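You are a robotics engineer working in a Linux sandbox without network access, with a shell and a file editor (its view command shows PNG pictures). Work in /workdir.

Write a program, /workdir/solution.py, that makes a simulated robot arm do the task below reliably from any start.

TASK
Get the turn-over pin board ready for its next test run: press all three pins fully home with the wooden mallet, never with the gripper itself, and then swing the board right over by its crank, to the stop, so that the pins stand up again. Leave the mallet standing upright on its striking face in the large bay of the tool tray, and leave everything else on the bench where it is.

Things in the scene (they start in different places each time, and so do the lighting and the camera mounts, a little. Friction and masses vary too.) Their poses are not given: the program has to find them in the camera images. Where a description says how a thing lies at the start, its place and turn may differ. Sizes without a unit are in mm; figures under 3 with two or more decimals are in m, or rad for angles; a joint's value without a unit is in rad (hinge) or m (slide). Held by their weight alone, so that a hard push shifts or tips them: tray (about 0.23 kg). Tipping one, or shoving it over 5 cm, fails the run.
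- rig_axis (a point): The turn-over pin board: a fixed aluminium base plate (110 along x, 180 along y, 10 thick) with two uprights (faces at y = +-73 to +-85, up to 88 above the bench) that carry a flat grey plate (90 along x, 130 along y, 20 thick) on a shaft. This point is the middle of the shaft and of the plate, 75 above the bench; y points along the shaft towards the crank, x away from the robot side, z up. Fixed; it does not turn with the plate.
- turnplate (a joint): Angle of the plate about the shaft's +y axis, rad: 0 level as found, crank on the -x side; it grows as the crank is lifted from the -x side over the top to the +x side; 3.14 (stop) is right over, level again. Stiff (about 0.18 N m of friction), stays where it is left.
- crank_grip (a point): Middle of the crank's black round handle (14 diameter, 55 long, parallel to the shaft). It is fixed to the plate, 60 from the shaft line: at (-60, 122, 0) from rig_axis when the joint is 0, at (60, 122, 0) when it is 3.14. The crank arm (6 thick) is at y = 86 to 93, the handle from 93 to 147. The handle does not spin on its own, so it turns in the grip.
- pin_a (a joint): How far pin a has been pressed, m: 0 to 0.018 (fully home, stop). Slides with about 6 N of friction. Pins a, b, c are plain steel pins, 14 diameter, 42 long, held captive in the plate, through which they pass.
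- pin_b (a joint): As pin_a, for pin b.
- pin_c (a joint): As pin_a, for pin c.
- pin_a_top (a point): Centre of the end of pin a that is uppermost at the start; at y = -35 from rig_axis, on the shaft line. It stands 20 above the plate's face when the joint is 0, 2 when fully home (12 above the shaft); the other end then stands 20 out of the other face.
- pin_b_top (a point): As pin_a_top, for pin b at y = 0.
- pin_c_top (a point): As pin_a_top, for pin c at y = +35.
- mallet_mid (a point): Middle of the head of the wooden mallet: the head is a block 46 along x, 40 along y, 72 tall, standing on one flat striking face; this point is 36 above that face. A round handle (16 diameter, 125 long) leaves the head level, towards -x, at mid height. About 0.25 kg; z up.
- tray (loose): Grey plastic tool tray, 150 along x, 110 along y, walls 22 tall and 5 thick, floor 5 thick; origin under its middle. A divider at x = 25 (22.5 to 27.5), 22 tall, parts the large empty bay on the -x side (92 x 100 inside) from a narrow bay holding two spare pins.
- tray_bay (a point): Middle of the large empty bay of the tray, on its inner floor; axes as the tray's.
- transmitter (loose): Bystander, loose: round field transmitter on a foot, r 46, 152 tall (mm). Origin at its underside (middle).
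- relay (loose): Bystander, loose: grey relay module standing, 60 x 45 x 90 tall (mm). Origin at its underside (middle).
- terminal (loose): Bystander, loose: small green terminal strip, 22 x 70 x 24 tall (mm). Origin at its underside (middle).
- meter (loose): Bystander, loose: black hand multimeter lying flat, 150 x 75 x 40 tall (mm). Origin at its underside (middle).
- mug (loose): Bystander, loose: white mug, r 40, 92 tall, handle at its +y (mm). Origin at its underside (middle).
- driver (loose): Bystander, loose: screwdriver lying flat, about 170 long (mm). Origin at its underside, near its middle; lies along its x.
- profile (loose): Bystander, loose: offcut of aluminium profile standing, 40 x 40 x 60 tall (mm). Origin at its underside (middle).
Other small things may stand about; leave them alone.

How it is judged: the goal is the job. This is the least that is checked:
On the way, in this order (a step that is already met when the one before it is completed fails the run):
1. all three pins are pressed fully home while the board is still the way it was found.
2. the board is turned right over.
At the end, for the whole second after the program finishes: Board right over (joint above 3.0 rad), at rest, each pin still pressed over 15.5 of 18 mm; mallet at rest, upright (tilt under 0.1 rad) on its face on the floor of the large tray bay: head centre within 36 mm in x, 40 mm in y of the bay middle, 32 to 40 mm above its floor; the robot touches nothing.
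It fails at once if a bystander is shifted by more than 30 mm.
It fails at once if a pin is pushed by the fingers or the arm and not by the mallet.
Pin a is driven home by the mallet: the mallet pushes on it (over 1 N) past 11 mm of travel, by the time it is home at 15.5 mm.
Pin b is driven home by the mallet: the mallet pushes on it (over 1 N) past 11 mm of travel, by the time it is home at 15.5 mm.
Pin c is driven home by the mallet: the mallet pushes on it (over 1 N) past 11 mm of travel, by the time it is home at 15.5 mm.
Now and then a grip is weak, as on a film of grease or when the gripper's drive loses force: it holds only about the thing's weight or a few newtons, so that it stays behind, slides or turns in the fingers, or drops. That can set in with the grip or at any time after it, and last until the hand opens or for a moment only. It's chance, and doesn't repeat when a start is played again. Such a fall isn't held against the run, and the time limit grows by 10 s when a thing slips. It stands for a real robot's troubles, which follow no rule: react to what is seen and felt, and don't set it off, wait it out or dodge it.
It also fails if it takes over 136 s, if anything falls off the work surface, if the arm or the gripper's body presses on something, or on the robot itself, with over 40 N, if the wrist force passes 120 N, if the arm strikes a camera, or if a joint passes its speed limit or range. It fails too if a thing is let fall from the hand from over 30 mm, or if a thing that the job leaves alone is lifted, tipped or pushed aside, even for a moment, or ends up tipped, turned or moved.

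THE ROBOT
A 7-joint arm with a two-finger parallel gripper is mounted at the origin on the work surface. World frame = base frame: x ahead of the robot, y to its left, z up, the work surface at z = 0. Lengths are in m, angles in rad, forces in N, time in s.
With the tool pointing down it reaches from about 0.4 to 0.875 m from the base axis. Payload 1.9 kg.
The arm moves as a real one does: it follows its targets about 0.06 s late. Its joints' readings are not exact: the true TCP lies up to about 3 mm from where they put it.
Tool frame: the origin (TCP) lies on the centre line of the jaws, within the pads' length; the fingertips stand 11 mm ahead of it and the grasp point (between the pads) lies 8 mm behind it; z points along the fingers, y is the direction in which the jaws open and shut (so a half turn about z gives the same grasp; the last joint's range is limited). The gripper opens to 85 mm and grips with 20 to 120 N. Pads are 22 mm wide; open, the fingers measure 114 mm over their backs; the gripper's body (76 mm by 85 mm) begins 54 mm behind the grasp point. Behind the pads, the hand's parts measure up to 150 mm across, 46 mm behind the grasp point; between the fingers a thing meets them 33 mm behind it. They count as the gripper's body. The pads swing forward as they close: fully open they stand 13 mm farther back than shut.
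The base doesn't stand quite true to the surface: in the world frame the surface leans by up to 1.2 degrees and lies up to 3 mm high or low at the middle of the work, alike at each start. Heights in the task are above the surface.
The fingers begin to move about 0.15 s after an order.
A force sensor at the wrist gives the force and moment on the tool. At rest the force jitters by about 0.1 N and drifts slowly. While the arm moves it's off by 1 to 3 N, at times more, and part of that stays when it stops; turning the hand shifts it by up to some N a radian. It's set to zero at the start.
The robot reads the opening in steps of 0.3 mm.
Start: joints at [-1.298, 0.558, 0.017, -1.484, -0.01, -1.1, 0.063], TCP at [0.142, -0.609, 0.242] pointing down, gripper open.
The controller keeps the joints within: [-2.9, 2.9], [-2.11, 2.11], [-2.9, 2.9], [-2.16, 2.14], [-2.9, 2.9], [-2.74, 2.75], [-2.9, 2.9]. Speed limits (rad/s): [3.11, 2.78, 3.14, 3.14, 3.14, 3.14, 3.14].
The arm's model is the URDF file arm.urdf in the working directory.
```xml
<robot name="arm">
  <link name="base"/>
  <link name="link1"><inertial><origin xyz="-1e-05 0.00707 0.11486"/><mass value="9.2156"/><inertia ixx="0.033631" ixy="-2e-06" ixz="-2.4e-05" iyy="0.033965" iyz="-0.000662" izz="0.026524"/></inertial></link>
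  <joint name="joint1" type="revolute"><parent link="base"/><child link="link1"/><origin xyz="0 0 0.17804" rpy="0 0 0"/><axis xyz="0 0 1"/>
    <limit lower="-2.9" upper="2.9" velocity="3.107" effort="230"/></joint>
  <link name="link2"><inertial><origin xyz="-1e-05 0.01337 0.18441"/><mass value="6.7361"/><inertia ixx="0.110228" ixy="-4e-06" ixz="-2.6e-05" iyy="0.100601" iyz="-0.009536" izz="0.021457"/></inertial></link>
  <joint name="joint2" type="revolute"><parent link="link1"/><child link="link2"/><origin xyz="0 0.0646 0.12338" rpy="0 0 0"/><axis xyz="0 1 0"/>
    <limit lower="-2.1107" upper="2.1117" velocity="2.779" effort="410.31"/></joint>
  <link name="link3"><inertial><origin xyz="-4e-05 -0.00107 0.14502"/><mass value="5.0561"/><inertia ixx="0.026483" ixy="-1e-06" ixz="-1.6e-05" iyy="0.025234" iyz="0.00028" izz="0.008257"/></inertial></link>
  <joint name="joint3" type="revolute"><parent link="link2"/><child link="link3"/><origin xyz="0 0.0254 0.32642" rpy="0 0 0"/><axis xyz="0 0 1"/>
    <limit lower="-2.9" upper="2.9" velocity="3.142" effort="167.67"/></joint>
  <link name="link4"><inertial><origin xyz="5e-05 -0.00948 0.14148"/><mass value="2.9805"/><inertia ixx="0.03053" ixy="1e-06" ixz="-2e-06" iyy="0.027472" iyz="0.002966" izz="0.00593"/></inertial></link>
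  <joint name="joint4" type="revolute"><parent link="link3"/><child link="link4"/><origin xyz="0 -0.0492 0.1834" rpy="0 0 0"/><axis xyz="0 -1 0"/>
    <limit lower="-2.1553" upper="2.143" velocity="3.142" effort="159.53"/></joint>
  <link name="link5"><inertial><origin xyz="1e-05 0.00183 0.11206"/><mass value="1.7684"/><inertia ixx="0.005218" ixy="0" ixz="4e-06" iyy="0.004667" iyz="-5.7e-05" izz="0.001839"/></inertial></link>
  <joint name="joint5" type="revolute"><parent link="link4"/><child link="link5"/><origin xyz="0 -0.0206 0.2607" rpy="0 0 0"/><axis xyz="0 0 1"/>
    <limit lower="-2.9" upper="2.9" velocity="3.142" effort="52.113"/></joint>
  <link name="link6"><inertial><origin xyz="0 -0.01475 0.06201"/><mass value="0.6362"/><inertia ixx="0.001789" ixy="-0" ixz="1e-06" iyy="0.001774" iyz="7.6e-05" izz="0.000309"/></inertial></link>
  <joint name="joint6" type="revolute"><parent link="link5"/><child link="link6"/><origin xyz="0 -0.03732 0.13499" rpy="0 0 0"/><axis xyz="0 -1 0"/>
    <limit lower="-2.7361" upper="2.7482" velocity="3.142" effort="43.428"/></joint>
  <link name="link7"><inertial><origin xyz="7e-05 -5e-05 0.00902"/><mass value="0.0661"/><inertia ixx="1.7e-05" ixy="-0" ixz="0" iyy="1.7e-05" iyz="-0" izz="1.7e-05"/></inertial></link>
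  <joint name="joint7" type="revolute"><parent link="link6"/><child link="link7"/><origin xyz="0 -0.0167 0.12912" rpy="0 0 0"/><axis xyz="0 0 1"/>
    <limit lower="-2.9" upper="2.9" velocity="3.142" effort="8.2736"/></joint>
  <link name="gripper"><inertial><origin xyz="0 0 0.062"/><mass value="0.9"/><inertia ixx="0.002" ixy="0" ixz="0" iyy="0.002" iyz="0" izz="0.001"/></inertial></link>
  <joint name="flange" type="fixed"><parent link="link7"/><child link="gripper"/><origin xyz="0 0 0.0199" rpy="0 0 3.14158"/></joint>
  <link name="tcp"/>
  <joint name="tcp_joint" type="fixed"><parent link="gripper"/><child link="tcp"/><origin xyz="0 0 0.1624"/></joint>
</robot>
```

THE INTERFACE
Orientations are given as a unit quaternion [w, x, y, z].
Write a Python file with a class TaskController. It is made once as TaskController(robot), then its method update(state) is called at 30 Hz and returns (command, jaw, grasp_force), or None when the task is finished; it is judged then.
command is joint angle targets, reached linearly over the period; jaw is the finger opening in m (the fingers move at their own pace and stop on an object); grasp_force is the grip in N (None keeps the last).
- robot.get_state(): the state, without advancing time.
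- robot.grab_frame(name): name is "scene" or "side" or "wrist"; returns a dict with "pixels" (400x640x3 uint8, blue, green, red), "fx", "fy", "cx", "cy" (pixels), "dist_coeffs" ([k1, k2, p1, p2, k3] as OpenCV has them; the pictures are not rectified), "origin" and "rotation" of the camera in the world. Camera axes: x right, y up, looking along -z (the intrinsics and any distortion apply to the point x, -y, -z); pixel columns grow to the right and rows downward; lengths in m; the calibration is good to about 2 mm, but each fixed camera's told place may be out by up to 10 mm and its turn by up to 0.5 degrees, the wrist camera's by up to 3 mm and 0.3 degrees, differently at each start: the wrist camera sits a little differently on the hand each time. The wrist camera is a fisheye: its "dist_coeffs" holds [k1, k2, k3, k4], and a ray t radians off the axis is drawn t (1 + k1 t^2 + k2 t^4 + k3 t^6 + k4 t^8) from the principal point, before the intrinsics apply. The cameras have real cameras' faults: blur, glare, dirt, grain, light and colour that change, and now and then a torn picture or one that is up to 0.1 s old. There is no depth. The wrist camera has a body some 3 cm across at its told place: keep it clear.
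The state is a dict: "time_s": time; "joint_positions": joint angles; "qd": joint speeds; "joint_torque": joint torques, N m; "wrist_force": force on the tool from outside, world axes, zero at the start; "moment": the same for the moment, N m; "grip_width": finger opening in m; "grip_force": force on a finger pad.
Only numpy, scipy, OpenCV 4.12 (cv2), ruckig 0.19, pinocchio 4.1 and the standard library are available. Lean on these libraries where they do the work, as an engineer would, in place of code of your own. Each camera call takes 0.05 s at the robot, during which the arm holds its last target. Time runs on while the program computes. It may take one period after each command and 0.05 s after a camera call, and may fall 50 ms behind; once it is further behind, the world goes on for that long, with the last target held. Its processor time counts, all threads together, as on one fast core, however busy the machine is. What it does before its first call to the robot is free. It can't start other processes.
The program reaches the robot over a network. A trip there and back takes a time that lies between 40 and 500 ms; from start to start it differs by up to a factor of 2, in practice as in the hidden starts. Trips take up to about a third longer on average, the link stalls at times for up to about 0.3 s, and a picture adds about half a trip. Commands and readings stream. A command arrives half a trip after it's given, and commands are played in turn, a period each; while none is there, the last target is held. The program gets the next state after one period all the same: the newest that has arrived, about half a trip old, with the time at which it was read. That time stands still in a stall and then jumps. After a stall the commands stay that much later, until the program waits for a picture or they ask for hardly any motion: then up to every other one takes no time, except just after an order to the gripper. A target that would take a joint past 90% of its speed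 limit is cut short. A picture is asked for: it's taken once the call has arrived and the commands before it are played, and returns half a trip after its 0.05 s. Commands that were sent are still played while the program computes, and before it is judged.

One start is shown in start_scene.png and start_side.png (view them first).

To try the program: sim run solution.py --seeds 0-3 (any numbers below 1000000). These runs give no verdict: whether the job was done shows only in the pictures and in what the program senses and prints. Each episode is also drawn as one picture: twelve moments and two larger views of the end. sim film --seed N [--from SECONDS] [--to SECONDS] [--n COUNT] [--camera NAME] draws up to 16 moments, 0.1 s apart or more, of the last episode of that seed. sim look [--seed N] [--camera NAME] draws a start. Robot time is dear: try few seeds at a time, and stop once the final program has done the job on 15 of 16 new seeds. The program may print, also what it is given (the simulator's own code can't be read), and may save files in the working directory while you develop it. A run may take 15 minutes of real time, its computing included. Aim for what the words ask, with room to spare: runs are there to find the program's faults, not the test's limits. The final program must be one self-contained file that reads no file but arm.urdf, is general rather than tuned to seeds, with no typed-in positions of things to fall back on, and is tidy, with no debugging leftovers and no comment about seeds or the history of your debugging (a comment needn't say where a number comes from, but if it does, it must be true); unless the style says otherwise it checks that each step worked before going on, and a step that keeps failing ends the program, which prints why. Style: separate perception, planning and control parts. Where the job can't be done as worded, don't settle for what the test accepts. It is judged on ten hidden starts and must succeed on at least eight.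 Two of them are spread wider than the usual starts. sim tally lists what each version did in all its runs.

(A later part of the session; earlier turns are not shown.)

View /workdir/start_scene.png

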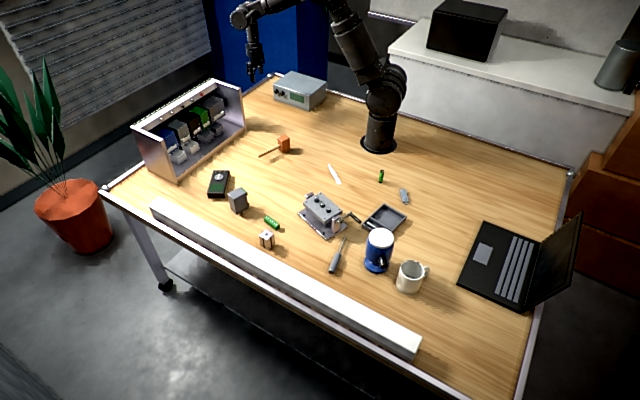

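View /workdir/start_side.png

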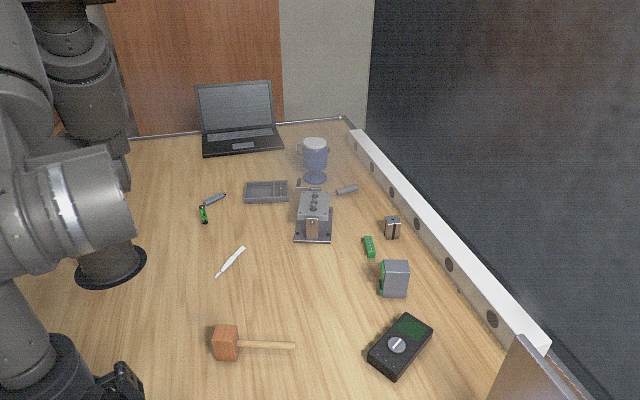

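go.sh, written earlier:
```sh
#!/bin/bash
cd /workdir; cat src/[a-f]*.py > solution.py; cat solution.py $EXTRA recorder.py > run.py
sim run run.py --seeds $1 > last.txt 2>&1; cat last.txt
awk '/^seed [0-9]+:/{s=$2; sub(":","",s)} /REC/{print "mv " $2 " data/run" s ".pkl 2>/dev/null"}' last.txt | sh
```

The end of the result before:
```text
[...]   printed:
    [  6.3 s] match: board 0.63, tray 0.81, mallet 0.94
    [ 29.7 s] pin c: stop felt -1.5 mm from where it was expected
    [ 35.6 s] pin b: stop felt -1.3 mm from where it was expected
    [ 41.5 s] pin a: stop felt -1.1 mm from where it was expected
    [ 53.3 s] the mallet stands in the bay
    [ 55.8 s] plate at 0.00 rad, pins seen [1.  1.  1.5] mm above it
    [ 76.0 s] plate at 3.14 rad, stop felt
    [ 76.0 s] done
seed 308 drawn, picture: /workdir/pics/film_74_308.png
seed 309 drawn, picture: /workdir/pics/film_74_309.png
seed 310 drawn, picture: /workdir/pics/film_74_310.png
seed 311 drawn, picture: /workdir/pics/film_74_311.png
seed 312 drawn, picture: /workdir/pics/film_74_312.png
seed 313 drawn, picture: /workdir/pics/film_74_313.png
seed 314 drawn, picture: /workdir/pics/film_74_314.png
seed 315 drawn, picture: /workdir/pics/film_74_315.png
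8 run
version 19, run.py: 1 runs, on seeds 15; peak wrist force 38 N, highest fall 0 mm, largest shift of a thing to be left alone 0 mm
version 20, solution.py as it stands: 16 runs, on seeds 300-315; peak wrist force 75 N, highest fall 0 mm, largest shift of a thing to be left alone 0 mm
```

```bash
cd /workdir && python3 - <<'E'
import cv2,numpy as np,glob
for k,(a,b) in enumerate(((300,308),(308,316))):
    t=[]
    for s in range(a,b):
        im=cv2.imread(glob.glob(f'pics/film_*_{s}.png')[0])[675:]
        c=np.hstack([im[30:330,60:460],im[100:450,600:1200][:, :][25:325]]); cv2.putText(c,str(s),(5,25),0,0.9,(0,255,255),2); t.append(c)
    cv2.imwrite(f'end{k}.png',np.vstack([np.hstack(t[i:i+2]) for i in range(0,8,2)]))
E
sim film --seed 310 --from 61 --to 72 --n 16 --camera wrist; ./go.sh 310 | tail -12;  python3 - <<'E'
exec(open('an.py').read())
phases(310)
fr,log=load(310); t=log[-1][0]['time_s']; dump(log,t-10,t-3,4)
E
```

View /workdir/end0.png

View /workdir/end1.png

```text
picture: /workdir/pics/part_7_310.png
  printed:
    REC data/r_218708148.pkl
    [  6.1 s] match: board 0.61, tray 0.80, mallet 0.95
    [ 32.3 s] pin c: stop felt -2.1 mm from where it was expected
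    [ 37.9 s] pin b: stop felt -1.0 mm from where it was expected
    [ 43.7 s] pin a: stop felt -0.9 mm from where it was expected
    [ 56.4 s] the mallet stands in the bay
    [ 58.6 s] plate at 0.00 rad, pins seen [1. 1. 1.] mm above it
    [ 74.9 s] plate at 3.14 rad, stop felt
    [ 74.9 s] done
seed 310 drawn, picture: /workdir/pics/film_75_310.png
1 run
310 mallet peak 46 crank [0, 6, 5, 9, 8, 1, 0, 0, 21, 20, 15, 8, 5, 6, 4, 2, 6, 12, 12, 21, 21, 24, 30, 38, 53, 76, 76, 76, 69]
64.87 [560.8 153.   80.2] [559.  151.   80.8] [ 0.4 -0.   0.1] [-0.02  0.04  0.01] w 19.0 f 0
65.00 [562.3 153.8  86.1] [559.1 151.   80.8] [0.4 0.2 0. ] [-0.02  0.03  0.  ] w 19.0 f 0
65.13 [564.7 155.3  93.7] [559.9 151.3  80.3] [ 0.6 -0.2  0.3] [-0.01  0.01  0.01] w 19.0 f 0
65.27 [567.6 157.1 101. ] [560.2 151.8  80.3] [ 0.2 -0.  -0.4] [-0.04  0.04  0.03] w 19.0 f 0
65.40 [571.  159.1 107.9] [561.8 153.5  86.1] [-13.3 -15.8   2.8] [-2.76  2.27  0.02] w 19.0 f 10
65.53 [574.9 161.4 114.3] [564.8 155.4  95. ] [-14.1 -13.4   5. ] [-2.27  2.48 -0.01] w 19.0 f 9
65.67 [579.1 164.  120.1] [568.3 157.6 102.6] [-14.3 -11.8   7.7] [-2.11  2.48 -0.02] w 19.0 f 9
65.80 [583.8 166.8 124.4] [572.2 160.  109.5] [-13.3 -10.9   9.3] [-1.85  2.33  0.  ] w 19.0 f 8
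65.93 [588.9 169.9 127.6] [576.9 163.  116.1] [-11.8  -8.2  10.1] [-1.44  1.95 -0.01] w 19.0 f 6
66.07 [594.2 173.2 130.1] [582.1 166.1 121.9] [-7.3 -5.3  7.4] [-0.96  1.32 -0.01] w 19.0 f 4
66.20 [599.8 176.6 132. ] [586.9 169.1 125.5] [-5.5 -4.4  5.9] [-0.77  1.02  0.  ] w 19.0 f 3
66.33 [605.5 180.  133. ] [591.5 172.1 127.8] [-4.5 -3.4  4.5] [-0.65  0.82  0.01] w 19.0 f 2
66.47 [611.2 183.5 133.4] [596.  175.  129.4] [-3.3 -2.7  3.6] [-0.59  0.7   0.01] w 19.0 f 2
66.60 [617. 187. 133.] [600.8 178.1 130.4] [-3.7 -1.6  3.3] [-0.39  0.73  0.04] w 19.0 f 2
66.73 [622.6 190.4 131.9] [606.  181.  131.6] [-3.8 -1.   3. ] [-0.28  0.75  0.07] w 19.0 f 2
66.87 [628.1 193.8 130.1] [611.3 184.1 132.6] [-4.3 -0.6  0.3] [-0.23  0.88  0.12] w 19.0 f 2
67.00 [633.4 197.  127.5] [618.2 188.  134.6] [-3.8 -0.5 -6.5] [-0.54  1.21  0.1 ] w 19.0 f 3
67.13 [637.4 199.4 125.1] [624.9 191.8 133.6] [-3.7  0.8  1.6] [-0.03  0.97  0.2 ] w 19.0 f 2
67.27 [637.7 199.6 124.9] [631.  195.  131.6] [-3.1 -0.2  2. ] [-0.24  0.77  0.11] w 19.0 f 1
67.40 [636.1 198.6 124. ] [636.3 197.9 128.9] [-3.4 -1.3  2.1] [-0.31  0.72  0.09] w 19.0 f 1
67.53 [635.8 198.4 123.8] [638.6 198.8 126.3] [-0.5 -0.1  0.9] [-0.23  0.33  0.03] w 19.0 f 0
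67.67 [635.8 198.4 123.8] [638.7 199.  126. ] [-0.3 -1.6  1. ] [-0.43  0.29 -0.05] w 19.0 f 1
67.80 [635.8 198.4 123.8] [639.1 199.2 126.1] [-4.6 -3.  -2.8] [-0.86  1.24  0.  ] w 19.0 f 4
67.93 [635.8 198.4 123.8] [639.1 199.2 126.1] [-5.  -2.5 -3. ] [-0.78  1.31  0.05] w 19.0 f 4
68.07 [635.8 198.4 123.8] [638.  198.5 124.8] [ -6.   -2.7 -10.8] [-1.08  1.74  0.12] w 13.0 f 26
68.20 [635.8 198.4 123.8] [638.  198.5 124.8] [ -6.2  -2.3 -10.3] [-0.98  1.78  0.16] w 13.0 f 26
68.33 [637.1 199.2 122.9] [638.  198.5 124.8] [ -6.2  -2.4 -10.4] [-0.99  1.78  0.16] w 13.0 f 26
68.47 [639.9 200.9 120.6] [638.  198.5 124.8] [ -6.1  -2.3 -10.3] [-0.99  1.78  0.16] w 13.0 f 26
68.60 [642.6 202.5 118.1] [638.  198.5 124.8] [ -6.5  -6.2 -11.7] [-1.66  1.93 -0.09] w 13.0 f 26
68.73 [645.2 204.1 115.4] [639.8 199.6 123.3] [-12.7 -11.6  -9.3] [-2.69  3.18 -0.23] w 13.0 f 27
68.87 [647.5 205.5 112.5] [642.7 201.4 120.9] [-13.4 -11.3  -8.1] [-2.58  3.29 -0.18] w 13.0 f 27
69.00 [649.7 206.9 109.4] [645.4 203.  118.3] [-15.4 -12.2  -7.8] [-2.64  3.52 -0.16] w 13.0 f 26
69.13 [651.8 208.1 106.2] [647.8 204.4 115.5] [-16.6 -12.6  -6.8] [-2.74  3.68 -0.16] w 13.0 f 26
69.27 [653.6 209.2 102.8] [650.  205.7 112.4] [-18.5 -13.2  -5.7] [-2.83  3.92 -0.15] w 13.0 f 26
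69.40 [655.3 210.2  99.3] [652.  206.8 109.1] [-20.6 -14.   -4.8] [-2.94  4.2  -0.13] w 13.0 f 26
69.53 [656.7 211.1  95.7] [653.6 207.8 105.6] [-22.9 -15.8  -4. ] [-3.08  4.54 -0.09] w 13.0 f 26
69.67 [657.9 211.8  92. ] [655.1 208.6 101.9] [-25.9 -16.8  -3.3] [-3.22  4.96 -0.05] w 13.0 f 26
69.80 [658.9 212.4  88.2] [656.2 209.3  98. ] [-29.5 -17.8  -2.3] [-3.38  5.43  0.02] w 13.0 f 26
69.93 [659.7 212.9  84.3] [657.1 209.7  94. ] [-34.2 -19.5  -0.3] [-3.54  6.    0.1 ] w 13.0 f 26
70.07 [660.1 213.1  82.1] [657.7 210.   89.8] [-39.5 -21.    2.4] [-3.68  6.65  0.23] w 13.0 f 27
70.20 [660.1 213.1  81.8] [657.9 210.   85.5] [-48.2 -20.9   5.7] [-3.36  7.66  0.69] w 13.0 f 27
70.33 [660.1 213.1  81.7] [658.1 209.9  81.6] [-61.8 -21.9  29.5] [-2.29  7.59  1.29] w 13.0 f 29
70.47 [660.1 213.1  81.7] [658.5 209.9  81.1] [-64.6 -23.1  30.7] [-2.35  7.85  1.33] w 13.0 f 30
70.60 [660.1 213.1  81.7] [658.5 210.   81.1] [-64.7 -25.1  30.8] [-2.63  7.86  1.18] w 13.0 f 30
70.73 [660.1 213.1  81.7] [658.5 210.   81.1] [-64.7 -25.3  30.9] [-2.64  7.88  1.16] w 13.0 f 30
70.87 [659.4 211.8  81.4] [658.5 210.   81.1] [-65.  -25.2  31. ] [-2.64  7.88  1.17] w 13.0 f 30
71.00 [658.4 210.   81. ] [658.5 210.   81.1] [-64.8 -25.4  31.1] [-2.64  7.88  1.17] w 13.0 f 30
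71.13 [658.4 210.   81. ] [658.5 210.   81.1] [-64.8 -25.1  31. ] [-2.65  7.87  1.17] w 13.0 f 30
71.27 [658.4 210.   81. ] [658.3 209.9  81. ] [-58.5 -15.9  33. ] [-1.12  6.7   1.67] w 13.0 f 29
71.40 [658.4 210.   81. ] [658.3 209.9  81. ] [-58.8 -15.7  33. ] [-1.07  6.73  1.71] w 13.0 f 29
71.53 [658.4 210.   81. ] [659.1 209.8  81.3] [ 0.2 -0.1  2.7] [-0.21  0.22  0.01] w 20.3 f 0
71.67 [658.4 210.   81. ] [659.1 209.6  81.2] [0.5 0.4 1.6] [-0.22  0.26  0.01] w 30.1 f 0
71.80 [658.3 209.9  81.3] [659.1 209.5  81.2] [0.3 0.2 1.4] [-0.23  0.27  0.01] w 30.1 f 0
```

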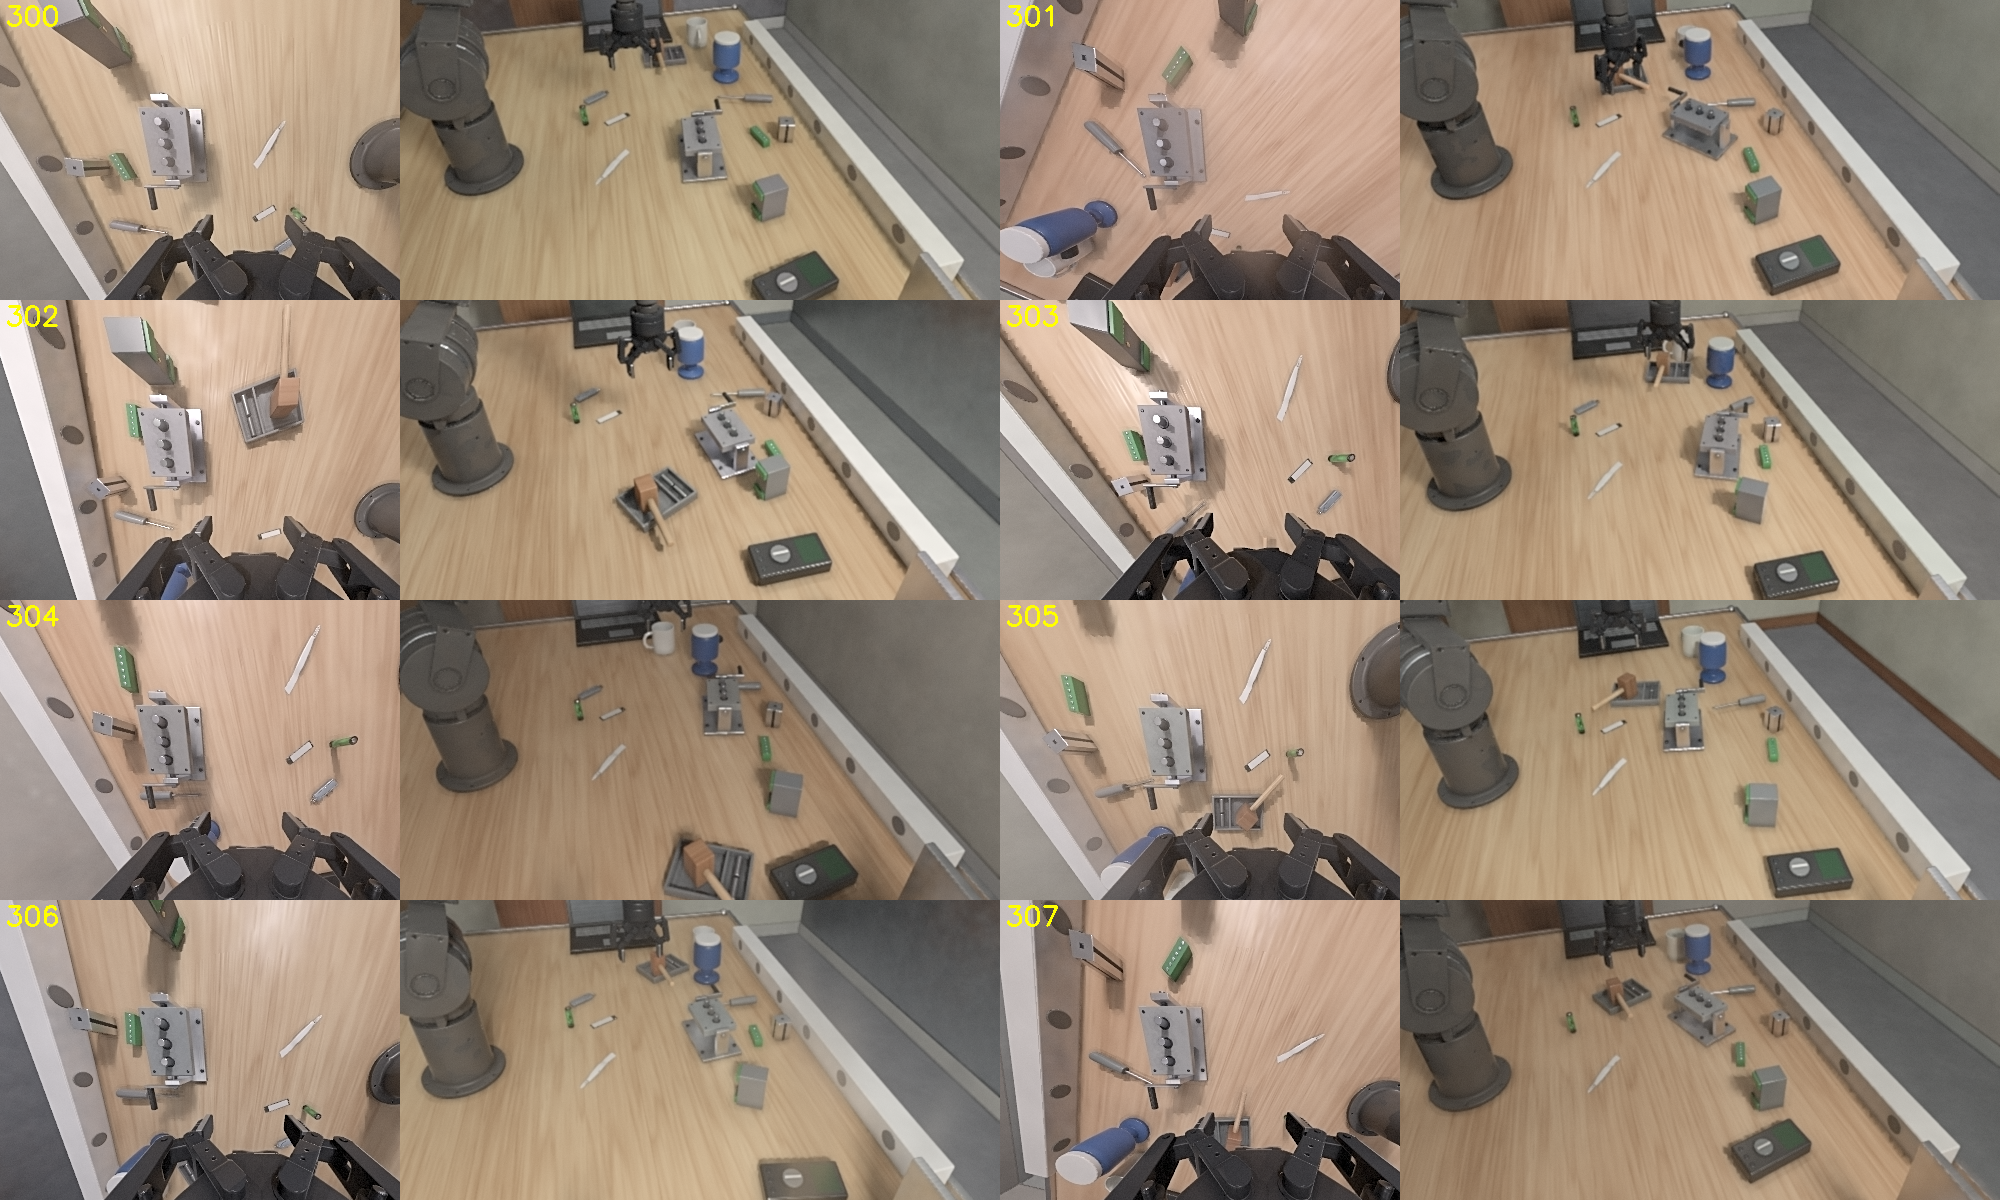

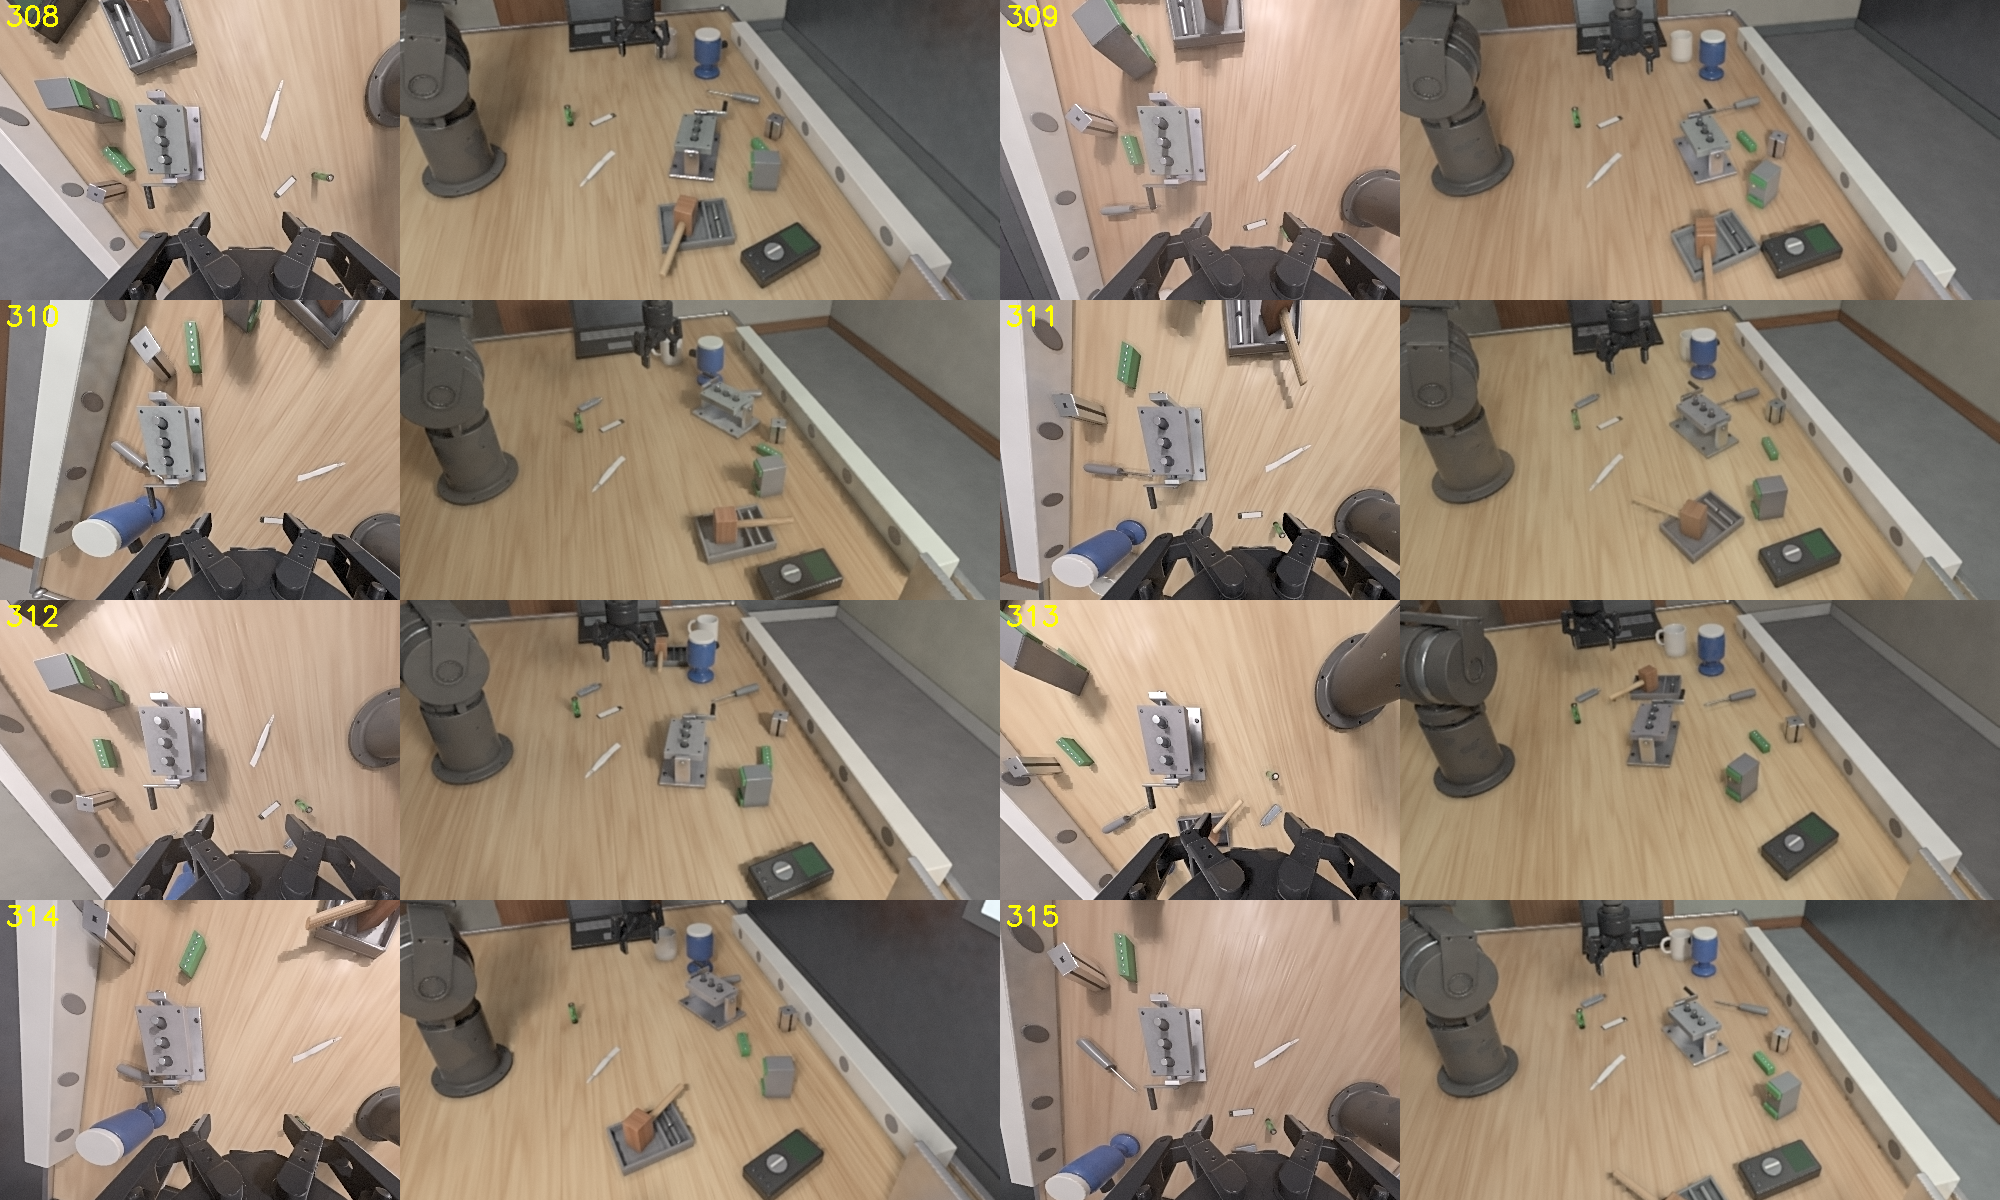

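View /workdir/pics/film_74_315.png

```bash
cd /workdir && sim tally | tail -7; grep -nE "open\(|pickle|seed|imwrite" solution.py; awk 'length>120' solution.py | wc -l
```

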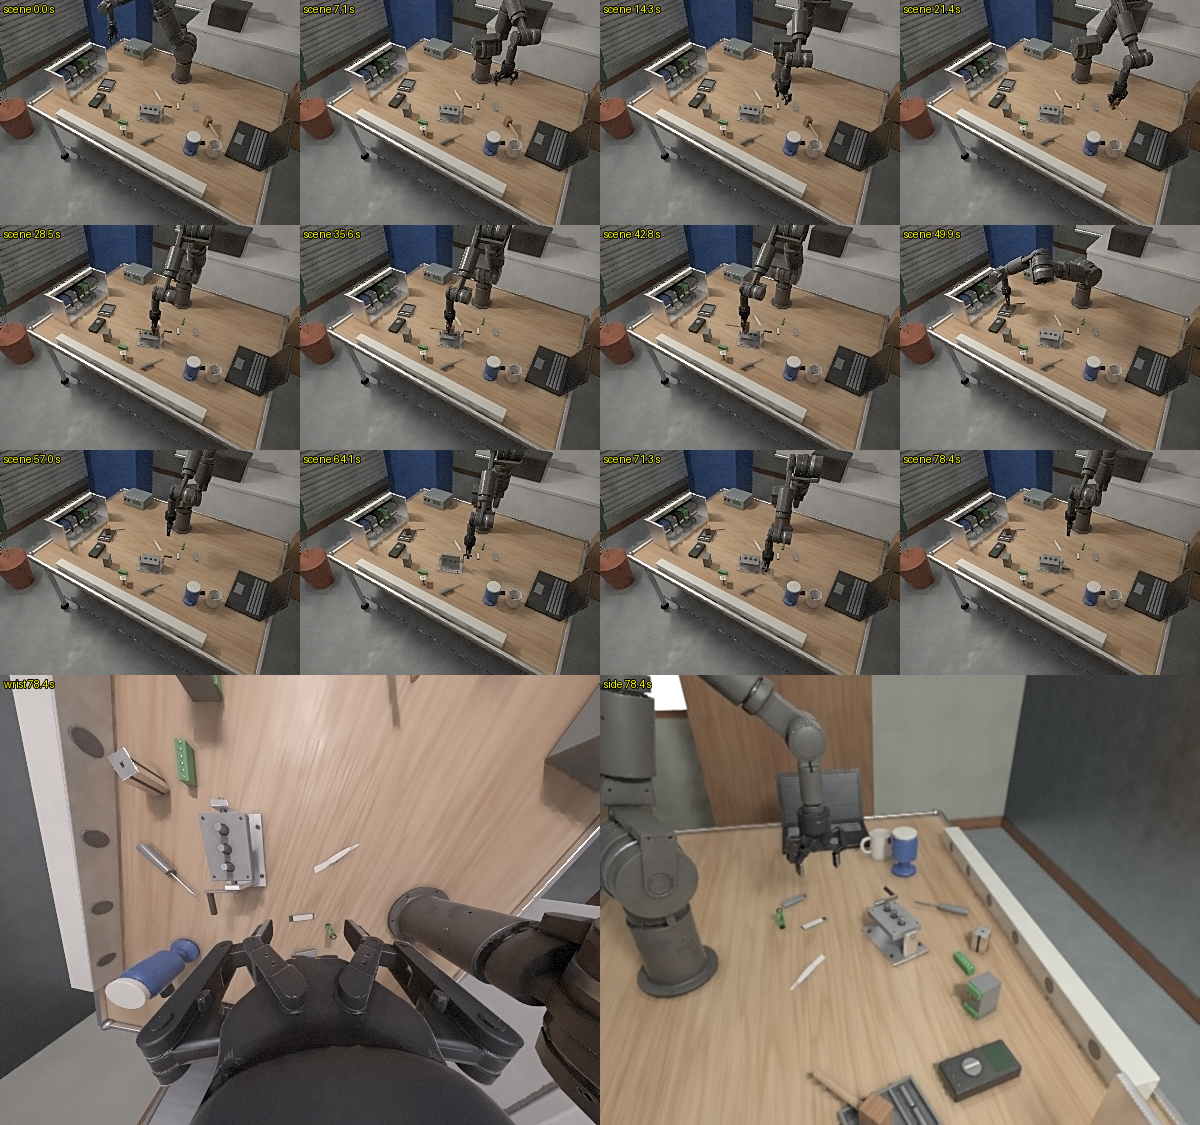

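```text
version 14, run.py: 1 runs, on seeds 44; peak wrist force 30 N, highest fall 0 mm, largest shift of a thing to be left alone 0 mm
version 15, run.py: 2 runs, on seeds 50-51; peak wrist force 42 N, highest fall 0 mm, largest shift of a thing to be left alone 0 mm
version 16, solution.py: 8 runs, on seeds 15,100-106; peak wrist force 47 N, highest fall 0 mm, largest shift of a thing to be left alone 0 mm
version 17, solution.py: 8 runs, on seeds 15,200-206; peak wrist force 47 N, highest fall 0 mm, largest shift of a thing to be left alone 6 mm
version 18, run.py: 1 runs, on seeds 15; peak wrist force 37 N, highest fall 0 mm, largest shift of a thing to be left alone 0 mm
version 19, run.py: 2 runs, on seeds 15,310; peak wrist force 76 N, highest fall 0 mm, largest shift of a thing to be left alone 0 mm
version 20, solution.py as it stands: 16 runs, on seeds 300-315; peak wrist force 75 N, highest fall 0 mm, largest shift of a thing to be left alone 0 mm
0
```

```bash
cd /workdir && for s in 200 201 202 203 204 205 206; do sim film --seed $s --from 0 --to 200 --n 2 --camera side; done; python3 - <<'E'
import cv2,numpy as np,glob
a=cv2.imread('pics/film_56_15.png')[675:];b=cv2.imread('pics/film_58_15.png')[675:]
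g=lambda x:(lambda y:np.clip(y/y.mean()*120,0,255).astype(np.uint8))(cv2.cvtColor(x,6).astype(float))
o=[cv2.merge([g(a[:,s]),g(a[:,s]),g(b[:,s])]) for s in (slice(0,600),slice(600,1200))]
cv2.imwrite('m.png',cv2.resize(np.hstack(o),None,fx=1.6,fy=1.6))
for f in sorted(glob.glob('pics/part_*_20?.png')): print(f,cv2.imread(f).shape)
E
```

View /workdir/m.png

```text
picture: /workdir/pics/part_8_200.png
picture: /workdir/pics/part_9_201.png
picture: /workdir/pics/part_10_202.png
picture: /workdir/pics/part_11_203.png
picture: /workdir/pics/part_12_204.png
picture: /workdir/pics/part_13_205.png
picture: /workdir/pics/part_14_206.png
pics/part_10_202.png (450, 1200, 3)
pics/part_11_203.png (450, 1200, 3)
pics/part_12_204.png (450, 1200, 3)
pics/part_13_205.png (450, 1200, 3)
pics/part_14_206.png (450, 1200, 3)
pics/part_8_200.png (450, 1200, 3)
pics/part_9_201.png (450, 1200, 3)
```

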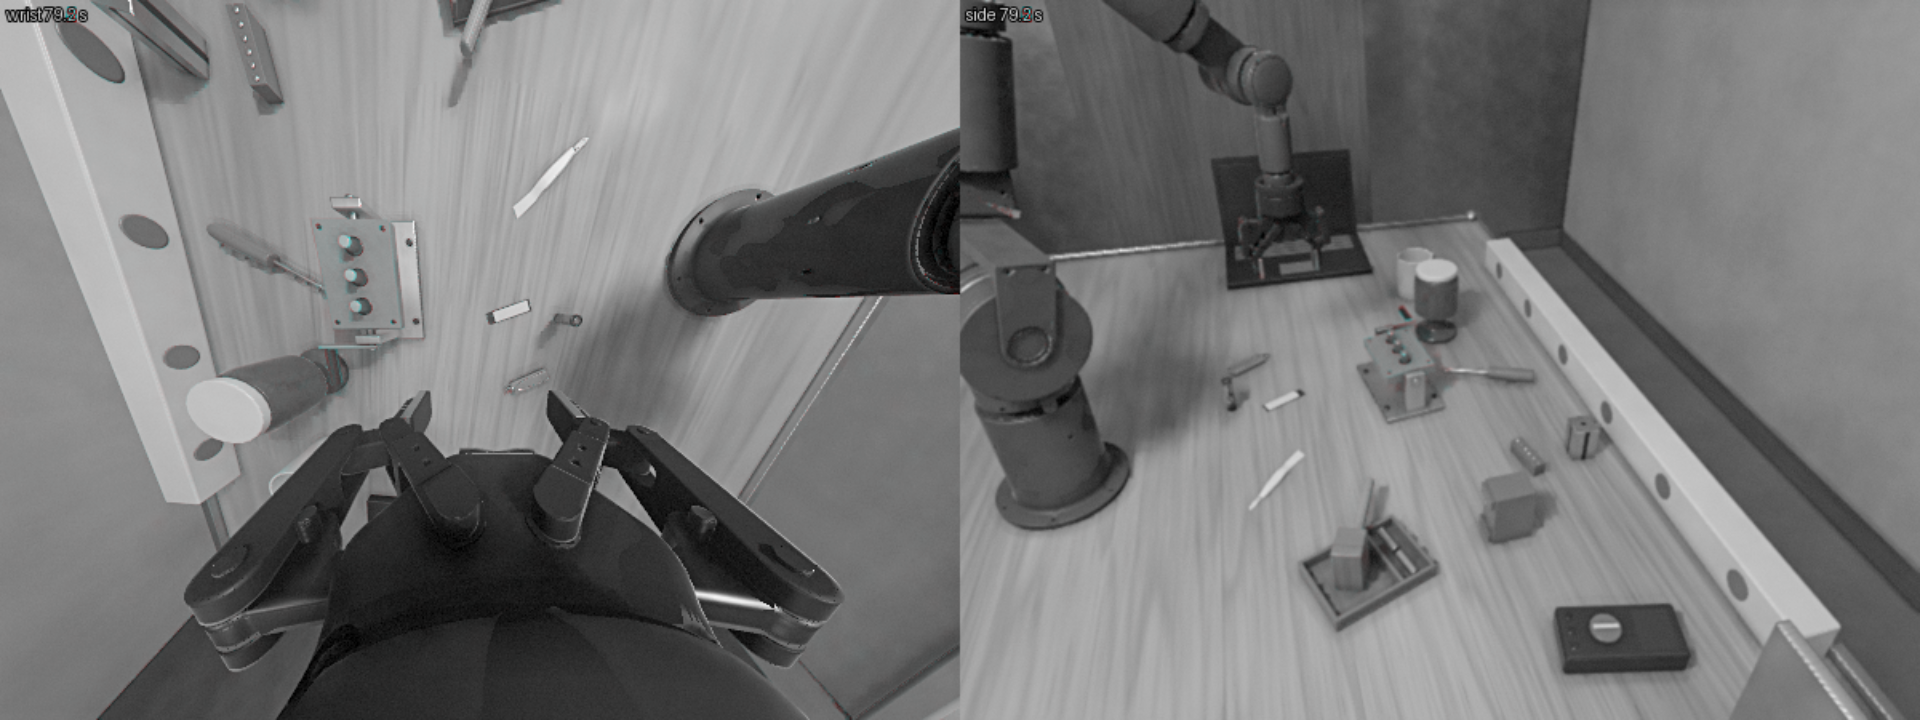

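```bash
cd /workdir && python3 - <<'E'
import cv2,numpy as np,glob
g=lambda x:(lambda y:np.clip(y/np.median(y)*130,0,255).astype(np.uint8))(cv2.cvtColor(x,6).astype(float))
o=[]
for s in range(200,207):
    im=cv2.imread(glob.glob(f'pics/part_*_{s}.png')[0]); a,b=g(im[:,:600]),g(im[:,600:])
    c=cv2.resize(cv2.merge([a,a,b])[110:450,130:560],None,fx=1.2,fy=1.2); cv2.putText(c,str(s),(5,25),0,0.9,(0,255,255),2); o.append(c)
o.append(o[0]*0)
cv2.imwrite('m.png',np.vstack([np.hstack(o[:4]),np.hstack(o[4:])]))
E
```

View /workdir/m.png

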